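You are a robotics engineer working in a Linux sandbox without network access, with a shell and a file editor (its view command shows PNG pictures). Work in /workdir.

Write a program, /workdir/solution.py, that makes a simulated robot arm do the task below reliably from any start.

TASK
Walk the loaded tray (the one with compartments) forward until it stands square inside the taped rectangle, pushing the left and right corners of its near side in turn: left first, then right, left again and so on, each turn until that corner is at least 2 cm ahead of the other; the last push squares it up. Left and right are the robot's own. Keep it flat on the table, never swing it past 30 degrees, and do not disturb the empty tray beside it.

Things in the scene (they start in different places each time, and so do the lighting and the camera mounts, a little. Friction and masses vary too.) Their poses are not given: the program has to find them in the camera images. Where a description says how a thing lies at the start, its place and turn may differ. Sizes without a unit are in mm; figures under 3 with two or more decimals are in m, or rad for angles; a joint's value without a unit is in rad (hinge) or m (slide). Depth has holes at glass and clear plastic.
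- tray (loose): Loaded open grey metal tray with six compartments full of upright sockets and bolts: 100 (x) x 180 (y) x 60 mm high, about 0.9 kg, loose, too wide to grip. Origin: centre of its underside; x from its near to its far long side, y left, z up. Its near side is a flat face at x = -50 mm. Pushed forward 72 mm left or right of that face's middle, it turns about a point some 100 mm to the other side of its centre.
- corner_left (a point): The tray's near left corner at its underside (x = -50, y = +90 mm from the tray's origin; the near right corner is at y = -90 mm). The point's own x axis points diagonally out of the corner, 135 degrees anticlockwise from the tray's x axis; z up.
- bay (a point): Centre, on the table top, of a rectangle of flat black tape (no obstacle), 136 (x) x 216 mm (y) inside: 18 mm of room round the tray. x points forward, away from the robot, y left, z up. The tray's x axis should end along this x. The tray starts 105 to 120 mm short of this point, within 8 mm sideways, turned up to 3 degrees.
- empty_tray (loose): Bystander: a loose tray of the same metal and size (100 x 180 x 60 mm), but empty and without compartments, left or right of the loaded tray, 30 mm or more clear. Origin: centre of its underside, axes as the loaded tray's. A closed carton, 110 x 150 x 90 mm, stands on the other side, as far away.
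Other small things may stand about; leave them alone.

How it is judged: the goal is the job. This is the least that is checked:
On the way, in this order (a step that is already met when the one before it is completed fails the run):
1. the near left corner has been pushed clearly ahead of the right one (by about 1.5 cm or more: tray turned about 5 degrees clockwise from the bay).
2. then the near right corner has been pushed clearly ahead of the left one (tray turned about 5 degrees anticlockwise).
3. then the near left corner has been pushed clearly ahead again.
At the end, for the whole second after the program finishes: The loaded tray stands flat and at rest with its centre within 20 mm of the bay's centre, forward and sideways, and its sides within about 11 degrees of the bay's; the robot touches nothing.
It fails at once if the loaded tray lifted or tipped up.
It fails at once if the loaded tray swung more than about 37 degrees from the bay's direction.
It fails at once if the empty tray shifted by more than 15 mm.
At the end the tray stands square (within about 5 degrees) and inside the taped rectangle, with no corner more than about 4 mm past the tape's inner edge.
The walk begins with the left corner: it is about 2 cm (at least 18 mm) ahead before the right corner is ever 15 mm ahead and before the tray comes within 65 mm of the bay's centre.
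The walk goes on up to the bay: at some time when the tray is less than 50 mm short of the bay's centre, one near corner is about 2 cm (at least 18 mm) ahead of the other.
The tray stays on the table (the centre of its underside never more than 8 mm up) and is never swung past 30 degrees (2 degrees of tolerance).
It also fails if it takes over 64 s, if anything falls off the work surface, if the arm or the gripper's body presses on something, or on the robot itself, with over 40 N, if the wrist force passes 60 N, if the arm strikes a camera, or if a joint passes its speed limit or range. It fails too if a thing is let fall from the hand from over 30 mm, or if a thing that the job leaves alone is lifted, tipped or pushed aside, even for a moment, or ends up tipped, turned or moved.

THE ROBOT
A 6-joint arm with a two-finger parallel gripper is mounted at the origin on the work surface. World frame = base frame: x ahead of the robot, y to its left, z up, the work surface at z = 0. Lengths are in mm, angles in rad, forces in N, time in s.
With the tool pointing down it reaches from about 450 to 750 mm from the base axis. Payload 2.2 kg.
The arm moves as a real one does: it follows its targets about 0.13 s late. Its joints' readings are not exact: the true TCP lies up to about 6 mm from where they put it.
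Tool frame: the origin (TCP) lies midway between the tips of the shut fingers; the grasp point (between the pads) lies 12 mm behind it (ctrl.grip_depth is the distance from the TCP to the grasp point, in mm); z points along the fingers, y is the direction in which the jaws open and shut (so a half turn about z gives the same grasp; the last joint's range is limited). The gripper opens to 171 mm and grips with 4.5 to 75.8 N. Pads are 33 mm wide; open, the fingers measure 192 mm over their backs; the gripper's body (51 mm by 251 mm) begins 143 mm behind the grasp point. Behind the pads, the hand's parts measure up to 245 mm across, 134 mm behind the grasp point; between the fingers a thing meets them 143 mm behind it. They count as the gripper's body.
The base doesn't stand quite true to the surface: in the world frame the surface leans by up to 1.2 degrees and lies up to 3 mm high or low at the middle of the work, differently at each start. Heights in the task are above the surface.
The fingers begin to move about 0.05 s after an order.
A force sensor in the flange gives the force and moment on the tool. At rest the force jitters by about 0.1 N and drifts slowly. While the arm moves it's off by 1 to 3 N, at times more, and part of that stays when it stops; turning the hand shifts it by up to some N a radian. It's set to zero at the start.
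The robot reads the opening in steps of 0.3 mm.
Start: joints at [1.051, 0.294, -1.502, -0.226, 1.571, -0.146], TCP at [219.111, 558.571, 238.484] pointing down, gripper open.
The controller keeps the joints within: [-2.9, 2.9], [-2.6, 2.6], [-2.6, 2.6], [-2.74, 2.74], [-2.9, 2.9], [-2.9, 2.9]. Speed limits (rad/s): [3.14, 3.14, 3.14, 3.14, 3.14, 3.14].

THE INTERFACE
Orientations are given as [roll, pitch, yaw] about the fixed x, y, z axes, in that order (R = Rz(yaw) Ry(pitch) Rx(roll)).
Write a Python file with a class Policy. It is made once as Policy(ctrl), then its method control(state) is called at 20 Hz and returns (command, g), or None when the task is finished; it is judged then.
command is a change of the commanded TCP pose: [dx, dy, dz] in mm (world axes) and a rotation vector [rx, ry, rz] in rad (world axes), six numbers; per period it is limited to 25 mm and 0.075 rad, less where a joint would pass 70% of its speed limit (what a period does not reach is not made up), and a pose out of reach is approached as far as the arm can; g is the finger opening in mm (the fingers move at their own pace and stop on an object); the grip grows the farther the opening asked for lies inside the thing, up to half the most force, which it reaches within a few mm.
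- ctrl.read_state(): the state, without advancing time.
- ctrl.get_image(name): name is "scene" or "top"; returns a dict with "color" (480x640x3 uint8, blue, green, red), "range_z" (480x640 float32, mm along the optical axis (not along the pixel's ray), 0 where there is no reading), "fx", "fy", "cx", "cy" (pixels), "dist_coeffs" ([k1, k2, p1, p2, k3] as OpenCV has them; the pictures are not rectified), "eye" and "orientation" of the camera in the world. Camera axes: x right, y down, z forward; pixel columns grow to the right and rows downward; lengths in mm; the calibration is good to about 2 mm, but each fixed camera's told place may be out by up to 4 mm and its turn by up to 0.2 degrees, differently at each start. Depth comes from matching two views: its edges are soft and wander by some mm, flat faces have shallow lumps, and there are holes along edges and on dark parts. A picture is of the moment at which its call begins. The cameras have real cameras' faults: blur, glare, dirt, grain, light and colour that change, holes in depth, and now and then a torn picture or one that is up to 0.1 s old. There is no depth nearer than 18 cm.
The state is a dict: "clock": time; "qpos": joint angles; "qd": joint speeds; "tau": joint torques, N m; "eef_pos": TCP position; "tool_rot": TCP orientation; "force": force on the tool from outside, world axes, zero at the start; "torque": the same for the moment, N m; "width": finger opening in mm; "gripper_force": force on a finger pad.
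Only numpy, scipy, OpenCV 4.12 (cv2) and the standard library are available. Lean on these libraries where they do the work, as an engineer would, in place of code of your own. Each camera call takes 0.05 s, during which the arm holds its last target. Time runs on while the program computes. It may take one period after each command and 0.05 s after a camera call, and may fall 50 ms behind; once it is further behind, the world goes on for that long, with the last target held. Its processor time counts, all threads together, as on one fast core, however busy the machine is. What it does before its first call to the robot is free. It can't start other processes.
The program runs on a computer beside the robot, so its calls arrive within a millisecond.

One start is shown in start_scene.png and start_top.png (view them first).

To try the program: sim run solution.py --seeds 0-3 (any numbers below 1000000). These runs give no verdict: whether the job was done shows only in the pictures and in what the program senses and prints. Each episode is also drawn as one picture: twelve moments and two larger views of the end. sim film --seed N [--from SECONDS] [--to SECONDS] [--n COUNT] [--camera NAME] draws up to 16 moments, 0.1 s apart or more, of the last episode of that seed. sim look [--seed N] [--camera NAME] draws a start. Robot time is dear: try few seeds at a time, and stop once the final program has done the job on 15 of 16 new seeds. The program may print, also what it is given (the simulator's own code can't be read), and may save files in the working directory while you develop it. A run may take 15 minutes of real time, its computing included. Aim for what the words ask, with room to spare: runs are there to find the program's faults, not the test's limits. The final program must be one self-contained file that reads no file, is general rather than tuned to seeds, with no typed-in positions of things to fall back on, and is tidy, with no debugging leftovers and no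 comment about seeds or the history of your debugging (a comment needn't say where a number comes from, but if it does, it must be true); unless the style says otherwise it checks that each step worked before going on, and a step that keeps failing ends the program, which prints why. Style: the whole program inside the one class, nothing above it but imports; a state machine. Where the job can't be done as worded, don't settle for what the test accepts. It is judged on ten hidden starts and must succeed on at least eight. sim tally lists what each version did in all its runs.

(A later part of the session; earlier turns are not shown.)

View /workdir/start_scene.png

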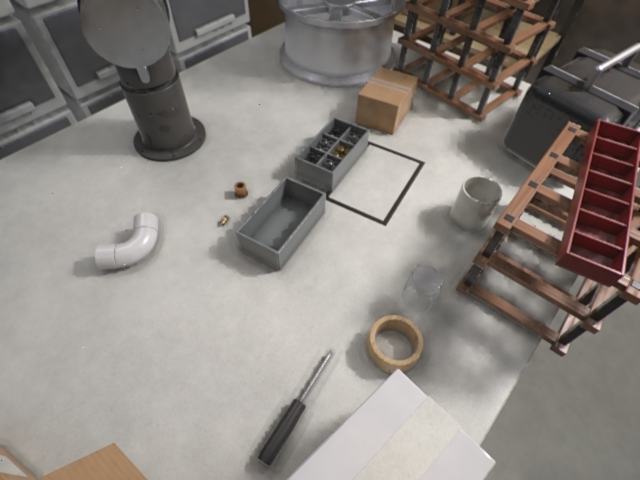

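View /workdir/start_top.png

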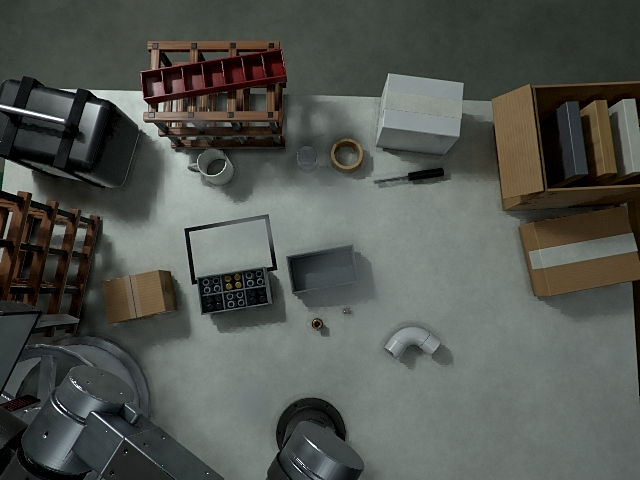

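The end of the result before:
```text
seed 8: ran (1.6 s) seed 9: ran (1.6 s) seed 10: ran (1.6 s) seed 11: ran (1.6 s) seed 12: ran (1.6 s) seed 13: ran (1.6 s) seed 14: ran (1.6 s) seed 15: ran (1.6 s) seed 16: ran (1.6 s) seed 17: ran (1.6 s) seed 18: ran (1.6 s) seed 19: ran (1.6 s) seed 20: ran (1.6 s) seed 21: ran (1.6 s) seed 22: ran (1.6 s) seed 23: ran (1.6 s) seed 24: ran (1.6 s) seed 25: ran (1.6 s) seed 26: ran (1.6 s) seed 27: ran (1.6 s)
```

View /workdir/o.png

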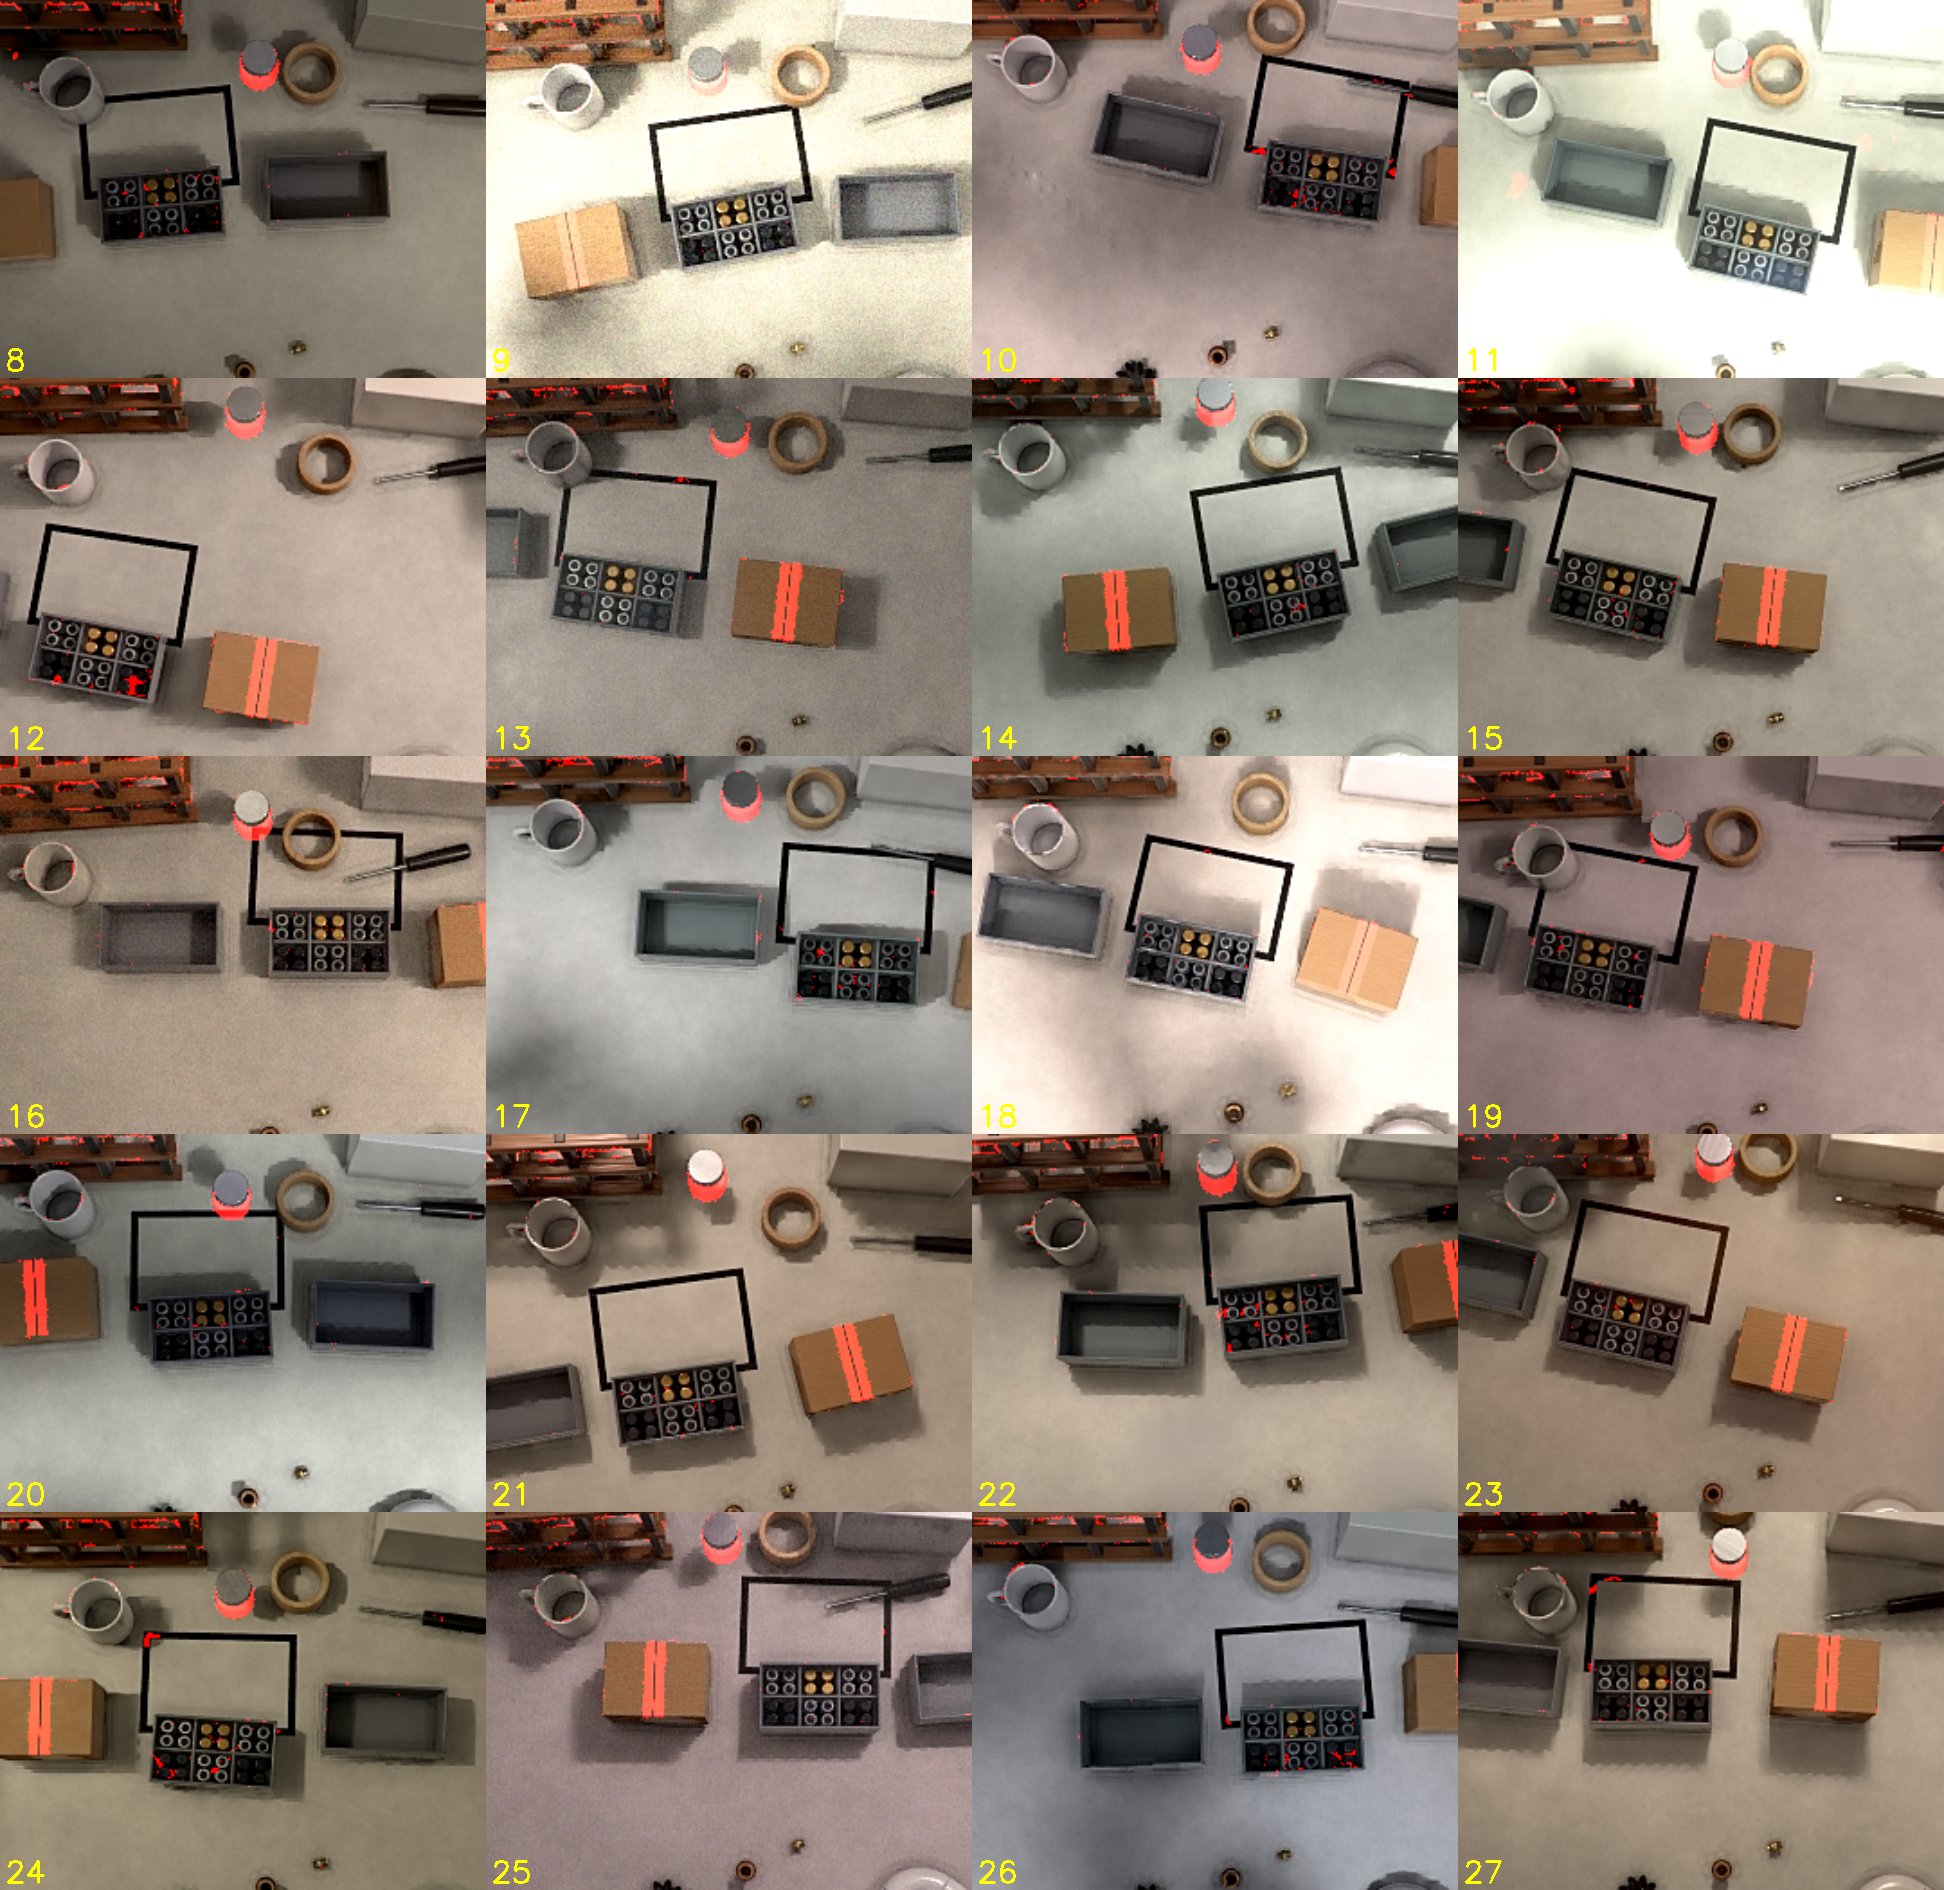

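```bash
cd /workdir; cat > perc.py <<'E'
import warnings

import cv2
import numpy as np
from scipy import ndimage, optimize
from scipy.spatial.transform import Rotation


class Policy:
    TRAY = np.array([50.0, 90.0])
    TRAY_HEIGHT = 60.0
    BAY = np.array([68.0, 108.0])
    TAPE = 10.0
    START_SHORT = 112.0

    @staticmethod
    def rot(angle):
        c, s = np.cos(angle), np.sin(angle)
        return np.array([[c, -s], [s, c]])

    def out_of(self, pose, xy):
        return np.asarray(xy) @ self.rot(pose[2]).T + pose[:2]

    def into(self, pose, xy):
        return (np.asarray(xy) - pose[:2]) @ self.rot(pose[2])

    def make_view(self, shots):
        im = shots[0]
        view = dict(eye=np.array(im["eye"]), dist=np.array(im["dist_coeffs"]),
                    R=Rotation.from_euler("xyz", im["orientation"]).as_matrix(),
                    K=np.array([[im["fx"], 0, im["cx"]], [0, im["fy"], im["cy"]], [0, 0, 1]]))
        rows, cols = im["range_z"].shape
        pixels = np.dstack(np.meshgrid(np.arange(cols), np.arange(rows))).astype(np.float32)
        flat = cv2.undistortPoints(pixels.reshape(-1, 1, 2), view["K"], view["dist"])
        view["rays"] = np.dstack([flat.reshape(rows, cols, 2), np.ones((rows, cols))]) @ view["R"].T
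        view["grey"] = np.median([s["color"].mean(axis=2) for s in shots], axis=0).astype(np.float32)
        depth = np.ma.median(np.ma.masked_equal([s["range_z"] for s in shots], 0), axis=0).filled(0)
        view["depth"] = depth
        points = (view["eye"] + view["rays"] * depth[..., None])[depth > 0][::7]
        points = points[(np.hypot(points[:,0],points[:,1])<800)&(points[:,0]>300)&(abs(points[:,1])<400)]
        design = np.c_[points[:, :2], np.ones(len(points))]
        plane = np.zeros(3)
        for band in (20, 10, 6, 4, 3):
            near = abs(design @ plane - points[:, 2]) < band
            plane = np.linalg.lstsq(design[near], points[near, 2], rcond=None)[0]
        view["plane"] = plane
        return view

    def cloud(self, view, depth):
        ok = depth > 0
        p = view["eye"] + view["rays"][ok] * depth[ok][:, None]
        p[:, 2] -= p[:, :2] @ view["plane"][:2] + view["plane"][2]
        return p

    def project(self, view, xy, height=0.0):
        flat = xy.reshape(-1, 2)
        world = np.c_[flat, flat @ view["plane"][:2] + view["plane"][2] + height]
        uv = cv2.projectPoints((world - view["eye"]) @ view["R"], np.zeros(3), np.zeros(3), view["K"], view["dist"])[0]
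        return uv.reshape(xy.shape).astype(np.float32)

    def spot_tray(self, points):
        cell=4.0
        origin=np.array([200.,-500.]); shape=(160,250)
        idx=((points[:,:2]-origin)/cell).round().astype(int)
        ok=((idx>=0)&(idx<shape)).all(1)
        top=np.zeros(shape,np.float32)
        np.maximum.at(top,tuple(idx[ok].T),points[ok,2].astype(np.float32))
        filled=((top>22)&(top<72)).astype(np.float32)
        span=np.arange(-30,31)*cell
        grid=np.dstack(np.meshgrid(span,span,indexing="ij"))
        best=(0,None)
        for a in np.radians(np.arange(-30,31,2)):
            out=(abs(grid@self.rot(a))-self.TRAY).max(2)
            inside,ring=out<0,(out>4)&(out<18)
            k=inside/inside.sum()-ring/ring.sum()
            _,s,_,(j,i)=cv2.minMaxLoc(cv2.filter2D(filled,-1,k.astype(np.float32)))
            if s>best[0]: best=(s,np.r_[origin+cell*np.array([i,j]),a])
        return best

    def fit_tray(self, points, guess, eye):
        pose=np.array(guess,float)
        points=points[(points[:,2]>14)&(points[:,2]<68)]
        points=points[(abs(self.into(pose,points[:,:2]))-self.TRAY).max(1)<25]
        rim=points[:,2]>53; low=points[:,2]<45
        for scale in (6,6,4,4,3,2,2,1.5,1.5):
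            q=self.into(pose,points[:,:2])
            gaps=abs(q)-self.TRAY
            axis=gaps.argmax(1)
            n=np.eye(2)[axis]*np.sign(q)
            r=gaps.max(1)+2.0*rim
            facing=((self.into(pose,eye[:2])-q)*n).sum(1)>60
            w=(rim|(low&facing))*np.clip(1-(r/(3*scale))**2,0,1)**2
            J=np.c_[n,n[:,1]*q[:,0]-n[:,0]*q[:,1]]
            d=np.linalg.solve((J.T*w)@J+np.diag([1,1,1e3]),(J.T*w)@r)
            pose=np.r_[self.out_of(pose,d[:2]),pose[2]+d[2]]
        return pose,(w[axis==0].sum(),w[axis==1].sum())

    def fit_bay(self, view, tray):
        guess=np.r_[self.out_of(tray,[self.START_SHORT,0]),tray[2]]
        half=np.array([130,170])
        grid=np.dstack(np.meshgrid(*[np.arange(-h,h+1.,10) for h in half],indexing="ij"))
        grid=np.dstack(np.meshgrid(*[np.arange(-h,h+1.) for h in half],indexing="ij"))
        flat=cv2.remap(view["grey"],self.project(view,self.out_of(guess,grid)),None,cv2.INTER_LINEAR)
        lines=[];pts=[]
        for ax in (0,1):
            g=ndimage.gaussian_filter(flat,2.0)+5
            side=np.minimum(np.roll(g,11,ax),np.roll(g,-11,ax))
            lines.append(np.clip(1-g/side,0,1))
            along=np.arange(-self.BAY[1-ax],self.BAY[1-ax]+1,4)
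            p=np.array([[s*(self.BAY[ax]+self.TAPE/2),t] for s in(-1,1) for t in along])
            p=p[:,::-1] if ax else p
            pts.append(p)
        pts[0]=pts[0][(pts[0][:,0]>0)|(abs(pts[0][:,1])>99)]
        def dark(pose):
            return [ndimage.map_coordinates(l,(self.out_of(pose,p)+half).T,order=1).mean() for l,p in zip(lines,pts)]
        best=(0,None)
        for a in np.radians(np.arange(-6,6.1,1)):
            s=0
            for l,p in zip(lines,pts):
                k=np.zeros(2*half+1-60,np.float32)
                k[tuple((p@self.rot(a).T+half-30).round().astype(int).T)]=1/len(p)
                s=s+cv2.matchTemplate(l,k,cv2.TM_CCORR)
            _,m,_,(j,i)=cv2.minMaxLoc(s)
            if m>best[0]: best=(m,np.array([i-30,j-30,a]))
        p=optimize.minimize(lambda p:-sum(dark(p)),best[1],method="Nelder-Mead",options=dict(initial_simplex=best[1]+np.r_[np.zeros((1,3)),np.diag([1,1,.01])],xatol=.01)).x
        return np.r_[self.out_of(guess,p[:2]),guess[2]+p[2]],dark(p)
E
cat > t1.py <<'E'
from perc import *
import pickle,time
np.set_printoptions(precision=1,suppress=True,linewidth=200)
P=Policy();T=[];prof=[];S=[];D=np.array([1,1,57.3])
for i in range(28):
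    d=pickle.load(open(f'data/s{i}.pkl','rb'));t0=time.process_time()
    V={c:P.make_view(d[c]) for c in('scene','top')};C={c:P.cloud(V[c],V[c]['depth']) for c in V}
    s,g=P.spot_tray(np.r_[C['scene'],C['top']])
    tr,n=P.fit_tray(C['scene'],g,V['scene']['eye'])
    B={c:P.fit_bay(V[c],tr) for c in V};t0=time.process_time()-t0
    each=np.array([P.fit_tray(P.cloud(V['scene'],x['range_z']),g,V['scene']['eye'])[0] for x in d['scene']])
    b=B['scene'][0]
    print(i,'%.2f'%s,tr*D,(g-tr)*D,np.array(n).round(),np.ptp(each,0)*D,'rel',np.r_[P.into(b,tr[:2]),tr[2]-b[2]]*D,'top-sc',(B['top'][0]-b)*D,np.array(B['scene'][1]+B['top'][1])*100//1,'%.1f'%t0)
    grid=np.dstack(np.meshgrid(np.arange(110,-180,-1.),np.arange(140,-141,-1.),indexing='ij'))
    o=[cv2.remap(d[c][0]['color'],P.project(V[c],P.out_of(B[c][0],grid)),None,1) for c in V]
    prof.append([[x[80:150].mean((0,2)),x[:,90:190].mean((1,2))] for x in o])
    rel=np.r_[P.into(b,tr[:2]),tr[2]-b[2]]
    x=cv2.remap(d['top'][0]['color'],P.project(V['top'],P.out_of(B['top'][0],P.out_of(rel,grid[20:200]*.8)),60),None,cv2.INTER_CUBIC)
    x=np.clip(x*(110/x.mean()),0,255).astype('u1')
    cv2.rectangle(x,(140-112,90-62),(140+113,90+63),(0,0,255),1);T.append(x)
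    q=C['scene'].copy();q[:,:2]=P.into(tr,q[:,:2]);S.append(q[(abs(q[:,:2])<P.TRAY+20).all(1)])
cv2.imwrite('o.png',np.vstack([np.hstack(T[i:i+7]) for i in range(0,28,7)]))
for c in(0,1):
    a=np.mean([p[c][0] for p in prof],0);print(a[14:40].round(),a[::-1][14:40].round(),np.mean([p[c][1] for p in prof],0)[24:50].round(),sep='\n')
im=np.zeros((1000,1400),np.float32);q=np.vstack(S)
for k,(ax,m) in enumerate(((0,abs(q[:,1])<80),(1,abs(q[:,0])<40))):
    z=q[m&(q[:,2]<75)&(q[:,2]>-5)];np.add.at(im,((k*500+460-z[:,2]*6).astype(int),(700+z[:,ax]*6).astype(int)),1)
im=cv2.cvtColor(np.clip(im*60,0,255).astype('u1'),cv2.COLOR_GRAY2BGR)
cv2.rectangle(im,(400,100),(1000,460),(0,0,255));cv2.rectangle(im,(160,600),(1240,960),(0,0,255));cv2.imwrite('h.png',im)
E
python3 t1.py
```

View /workdir/o.png

View /workdir/h.png

```text
0 0.68 [546.1   3.6 -11. ] [5.9 0.4 1. ] [802. 386.] [0.3 0.5 0.2] rel [-108.2    5.3    1.6] top-sc [ 7.7  1.6 -0.2] [43. 50. 50. 62.] 0.8
1 0.78 [530.4 178.   10.6] [ 1.6  2.  -0.6] [365. 522.] [1.2 0.4 0.4] rel [-115.3   -0.8   -1.1] top-sc [-4.4  6.  -0.4] [31. 39. 69. 75.] 1.1
2 0.69 [541.   47.4 -12.8] [3.  0.6 0.8] [807. 361.] [0.4 1.1 0.4] rel [-110.6    3.4   -2.7] top-sc [ 5.3 -0.9 -0.4] [45. 58. 91. 93.] 1.1
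3 0.65 [ 526.8 -203.7   -4.9] [ 1.2 -4.3 -1.1] [1133.  239.] [0.3 0.1 0.5] rel [-119.2    1.5   -1.5] top-sc [ 2.4 -3.8  0.1] [49. 62. 82. 86.] 1.0
4 0.77 [445.7  28.2 -12.5] [ 2.3 -0.2  0.5] [928. 273.] [0.2 0.4 0.2] rel [-111.1   -1.8   -2. ] top-sc [ 0.6 -2.  -0.3] [67. 66. 88. 88.] 1.0
5 0.74 [501.8  85.3  -7.6] [ 2.2 -1.3 -2.4] [748. 377.] [0.3 0.5 0.6] rel [-119.1   -2.6   -2.4] top-sc [ 0.6  0.2 -0.4] [68. 66. 86. 83.] 1.0
6 0.73 [519.4 -23.8   1.8] [-3.4 -4.2  0.2] [699. 440.] [0.1 0.3 0.5] rel [-114.4   -1.1   -0.3] top-sc [-2.  -2.3  0.2] [69. 69. 93. 92.] 1.0
7 0.79 [505.5 136.3  -5.3] [-1.5 -0.3 -0.7] [693. 437.] [0.7 0.5 0.5] rel [-115.4    5.3    1.8] top-sc [-1.7 -0.4 -0.1] [66. 64. 88. 84.] 1.0
8 0.80 [535.8 117.6   6.4] [ 0.2 -1.6  1.6] [556. 495.] [0.8 0.1 0.3] rel [-106.4   -1.7   -0.5] top-sc [-2.9  1.   0.2] [52. 56. 79. 81.] 1.0
9 0.70 [505.7   1.7   9.7] [ 6.3 -1.7  0.3] [667. 515.] [0.4 0.8 0.2] rel [-108.9    5.9    2.9] top-sc [ 7.4 -0.8 -0. ] [53. 61. 82. 83.] 1.1
10 0.70 [ 557.9 -157.3   -6.7] [ 2.1 -6.7 -1.3] [1034.  312.] [0.1 0.2 0.3] rel [-111.7   -6.2    2.1] top-sc [-1.6 -3.9 -0.2] [68. 66. 89. 88.] 1.1
11 0.76 [469.4 -54.5 -13.9] [-1.4  2.5 -0.1] [1051.  248.] [0.2 0.3 0.2] rel [-118.6    7.3   -2. ] top-sc [-1.4  1.  -0. ] [72. 71. 73. 72.] 1.0
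12 0.77 [427.2 215.7  -9.8] [ 0.8  4.3 -0.2] [605. 312.] [0.3 0.3 0.1] rel [-115.4   -3.9   -1.6] top-sc [-1.   3.3 -0.1] [52. 59. 91. 92.] 1.0
13 0.73 [515.1 179.9  -8.4] [4.9 0.1 0.4] [638. 387.] [0.7 0.8 0.3] rel [-119.     6.8   -2. ] top-sc [ 4.6  1.  -0.2] [50. 56. 71. 73.] 1.0
14 0.81 [499.3 -94.6  13.1] [ 0.7 -1.4 -1.1] [747. 531.] [0.2 0.3 0.5] rel [-110.4    7.     2.3] top-sc [ 0.  -0.4  0.1] [65. 67. 81. 85.] 1.0
15 0.76 [503.8 153.4 -12.7] [0.2 2.6 0.7] [682. 398.] [0.4 1.  0.2] rel [-111.8   -6.7   -1. ] top-sc [-1.7  3.5  0.2] [68. 68. 92. 91.] 1.1
16 0.72 [ 576.9 -101.2   -2.2] [-0.9 -6.8  0.2] [908. 444.] [0.2 0.4 0. ] rel [-111.    -7.2    1.7] top-sc [-3.4 -7.5  0.1] [28. 42. 73. 86.] 1.1
17 0.77 [ 523.5 -161.    -2.8] [-3.5  1.   0.8] [1050.  353.] [0.3 0.4 0.3] rel [-117.   -1.    0.] top-sc [-6.3  5.2 -0.5] [62. 64. 81. 89.] 1.0
18 0.79 [521.5  59.5 -10.7] [-1.5  0.5  0.7] [828. 416.] [0.2 0.1 0.1] rel [-106.    1.    0.] top-sc [-1.8  1.4  0. ] [66. 68. 91. 89.] 1.0
19 0.71 [529.7 167.3 -10.6] [2.3 0.7 0.6] [744. 427.] [0.3 0.5 0.3] rel [-116.3    3.2    0.8] top-sc [ 7.1  1.3 -0.3] [45. 48. 80. 67.] 1.0
20 0.82 [542.4  45.    3.7] [ 1.6 -1.   2.3] [575. 491.] [0.7 0.3 0.8] rel [-115.4   -6.1    3.1] top-sc [-2.1 -1.1 -0.1] [41. 62. 87. 91.] 1.0
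21 0.76 [456.1  67.5   7.7] [3.9 4.5 0.3] [518. 442.] [1.  0.3 0.6] rel [-116.8    3.5    0.7] top-sc [3.2 6.2 0. ] [56. 57. 91. 91.] 1.0
22 0.75 [564.9 -71.9   5.2] [ 3.1 -4.1  0.8] [699. 478.] [0.2 0.3 0.4] rel [-112.5    8.5    1.4] top-sc [ 0.  -3.4 -0.2] [38. 62. 82. 93.] 1.0
23 0.68 [538.1 131.9 -11.4] [ 1.9 -3.9 -2.6] [721. 411.] [0.2 0.9 0.1] rel [-111.2    5.5   -1.4] top-sc [ 3.1 -4.2 -0.2] [67. 70. 80. 82.] 1.0
24 0.78 [482.5  73.5  -2.1] [1.5 2.5 0.1] [695. 420.] [0.1 0.7 0.2] rel [-113.1   -0.3   -2.1] top-sc [-1.4  3.   0.1] [59. 60. 92. 92.] 1.0
25 0.70 [ 546.1 -130.6   -1.4] [ 1.9 -1.4 -0.6] [890. 315.] [0.4 0.6 0.4] rel [-119.7   -5.1    1.9] top-sc [-0.   3.2  0.2] [41. 53. 76. 73.] 1.0
26 0.79 [ 500.3 -106.3    3.1] [-0.3 -5.7 -1.1] [904. 437.] [0.6 0.5 0.5] rel [-108.3    0.4   -2.2] top-sc [-5.  -4.7 -0. ] [72. 72. 93. 93.] 1.0
27 0.79 [554.8  99.9   0.7] [ 1.2  0.1 -2.7] [633. 463.] [0.3 0.6 0.6] rel [-114.2    6.1    2.7] top-sc [ 2.  -0.8  0.3] [52. 66. 85. 85.] 1.0
[174. 174. 174. 172. 166. 154. 135. 112.  89.  71.  59.  52.  49.  49.  53.  63.  80. 103. 129. 151. 165. 173. 177. 178. 178. 178.]
[186. 187. 188. 188. 183. 168. 140. 106.  77.  61.  55.  54.  54.  54.  55.  61.  78. 107. 142. 169. 184. 189. 190. 189. 188. 188.]
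[170. 170. 171. 172. 171. 165. 150. 125.  99.  80.  69.  65.  62.  61.  60.  61.  71.  91. 121. 149. 167. 174. 177. 177. 177. 178.]
[140. 143. 146. 150. 148. 132.  98.  58.  27.  13.   9.   9.  10.  10.   9.  10.  22.  51.  92. 129. 149. 154. 151. 148. 147. 146.]
[161. 164. 167. 170. 166. 145. 106.  60.  27.  13.  11.  12.  12.  11.  10.  12.  26.  59. 106. 147. 168. 171. 168. 164. 162. 161.]
[142. 144. 146. 149. 151. 145. 123.  87.  50.  24.  13.  11.  11.  11.  11.  11.  16.  36.  72. 112. 143. 157. 159. 157. 155. 153.]
```

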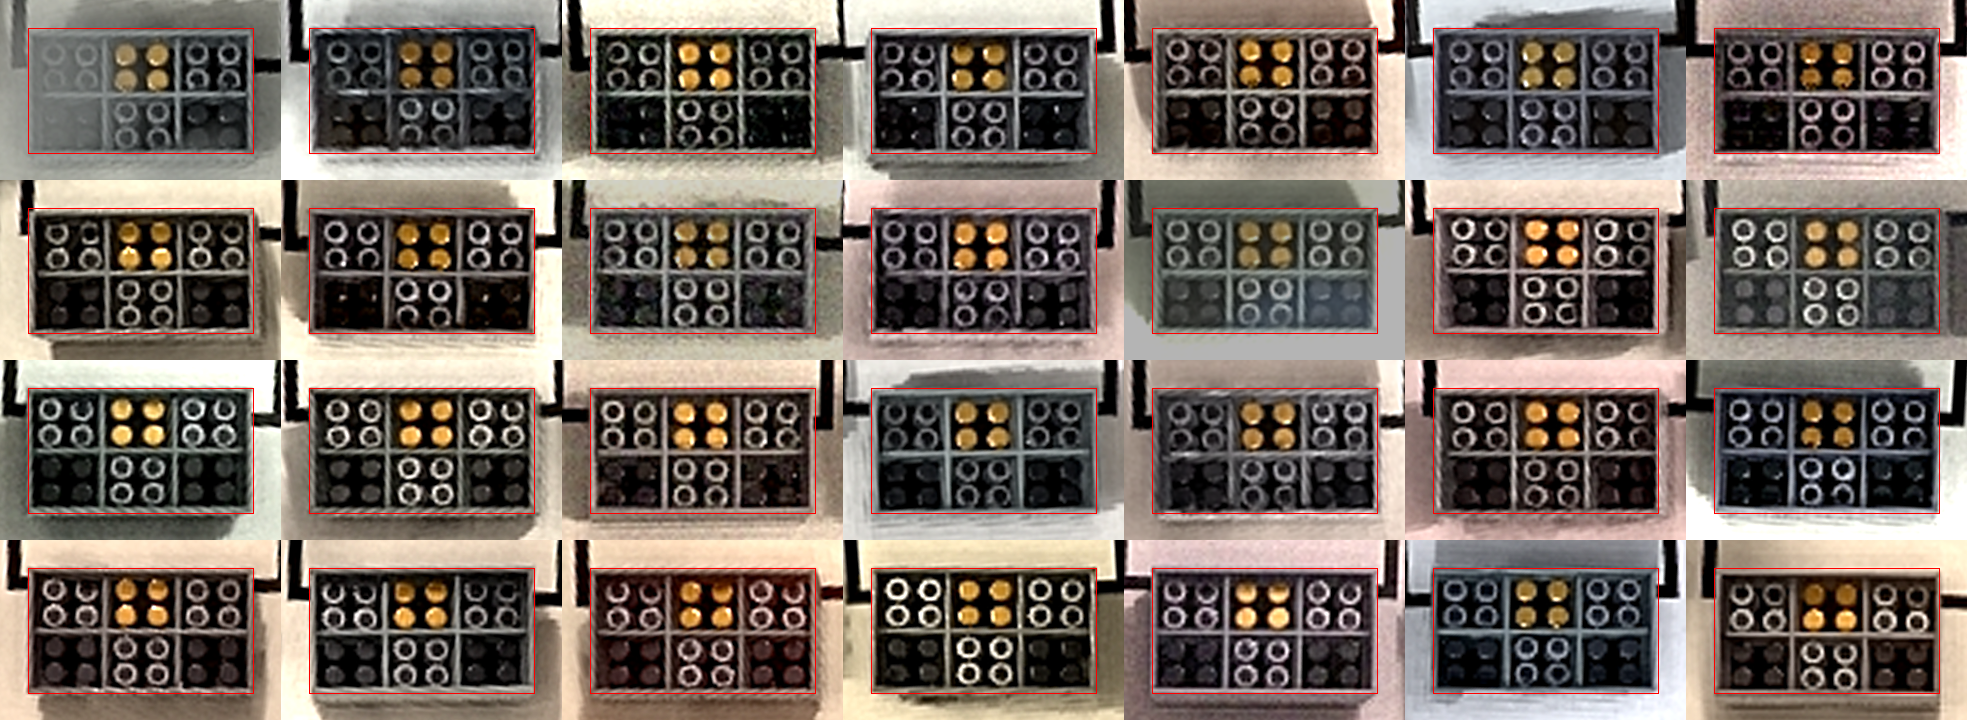

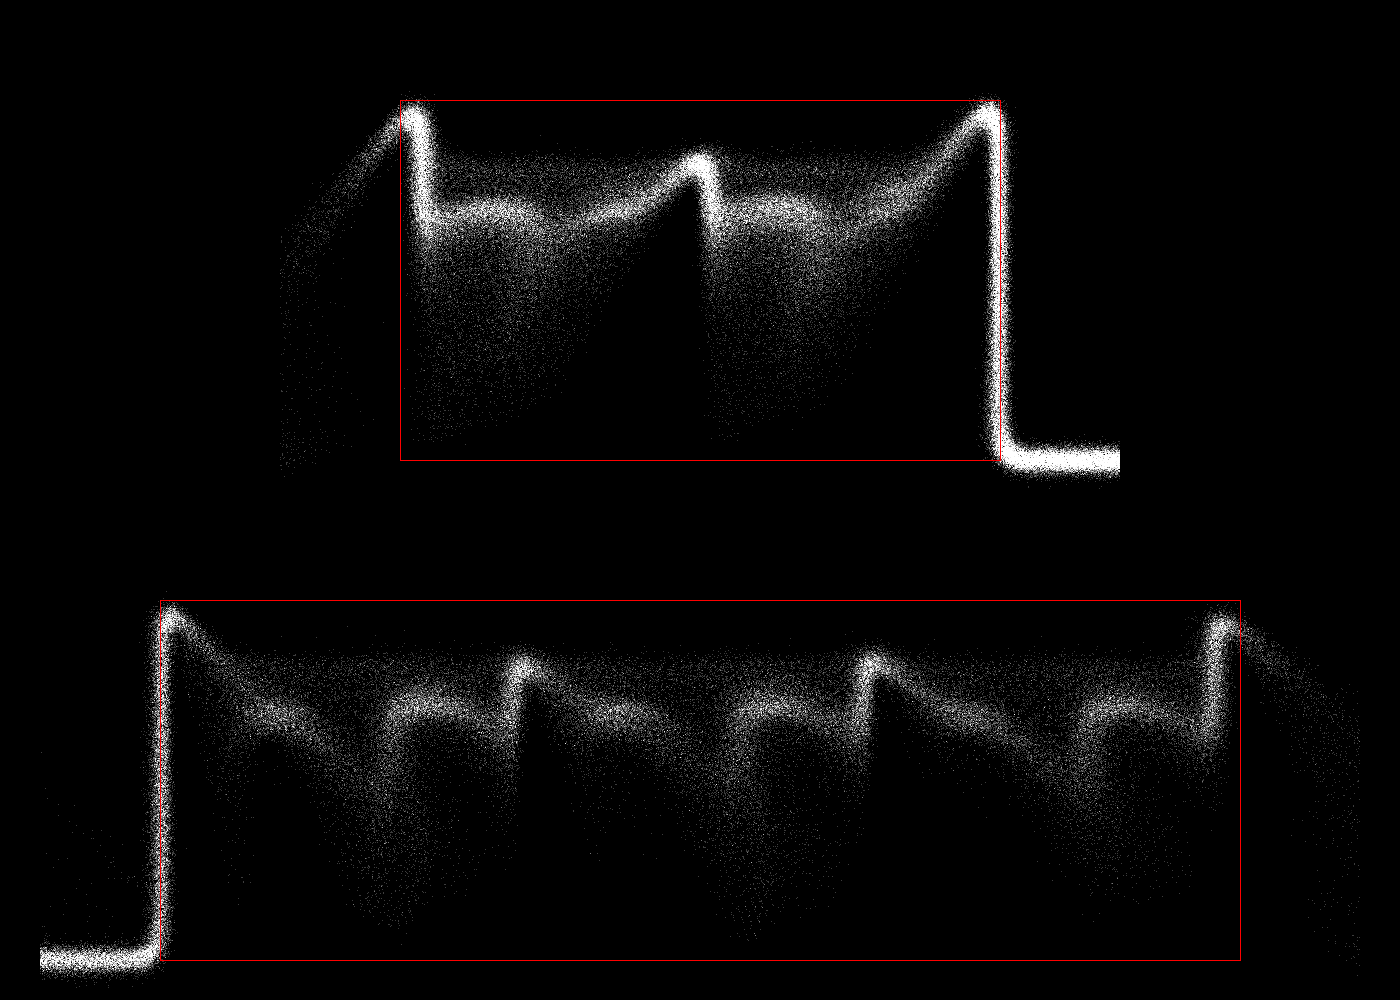

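```bash
cd /workdir; sed -i 's/TAPE = 10.0/TAPE = 12.0/' perc.py; cat > t2.py <<'E'
from perc import *
import pickle,time
P=Policy();T=[]
for i in (0,1,3,8,16,17,19,20,25):
    d=pickle.load(open(f'data/s{i}.pkl','rb'))
    V={c:P.make_view(d[c]) for c in('scene','top')};C={c:P.cloud(V[c],V[c]['depth']) for c in V}
    s,g=P.spot_tray(np.r_[C['scene'],C['top']])
    tr,n=P.fit_tray(C['scene'],g,V['scene']['eye'])
    B={c:P.fit_bay(V[c],tr)[0] for c in V};k=2.4
    grid=np.dstack(np.meshgrid(np.arange(100,0,-1/k),np.arange(135,-135,-1/k),indexing='ij'))
    o=cv2.remap(d['top'][0]['color'],P.project(V['top'],P.out_of(B['top'],grid)),None,2);t=[]
    for c in V:
        z=V[c]['depth'].astype('f');zz=np.where(z>0,z,cv2.dilate(z,np.ones((3,3))));st=cv2.morphologyEx(zz,cv2.MORPH_GRADIENT,np.ones((3,3)))
        x=o.copy()
        for m,col in((st>=14,(255,0,255)),(st<14,None)):
            q=P.cloud(V[c],z*m);q[:,:2]=P.into(B[c],q[:,:2]);q=q[(q[:,2]>(3.5 if c=='scene' else 7))&(abs(q[:,:2])<140).all(1)]
            for a,b,h in q: cv2.circle(x,(int((135-b)*k),int((100-a)*k)),1,col or ((255,0,0) if h<6 else (0,255,0) if h<15 else (0,0,255)),-1)
        for s in(0,-18): cv2.rectangle(x,(int(45*k),int((50-s)*k)),(int(225*k),999),(0,255,255))
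        cv2.putText(x,f'{i} {c}',(250,230),0,.8,(0,0,0),2);t.append(x)
    T.append(np.vstack(t))
cv2.imwrite('o.png',np.vstack([np.hstack(T[i:i+3]) for i in range(0,9,3)]))
E
python3 t2.py
```

View /workdir/o.png

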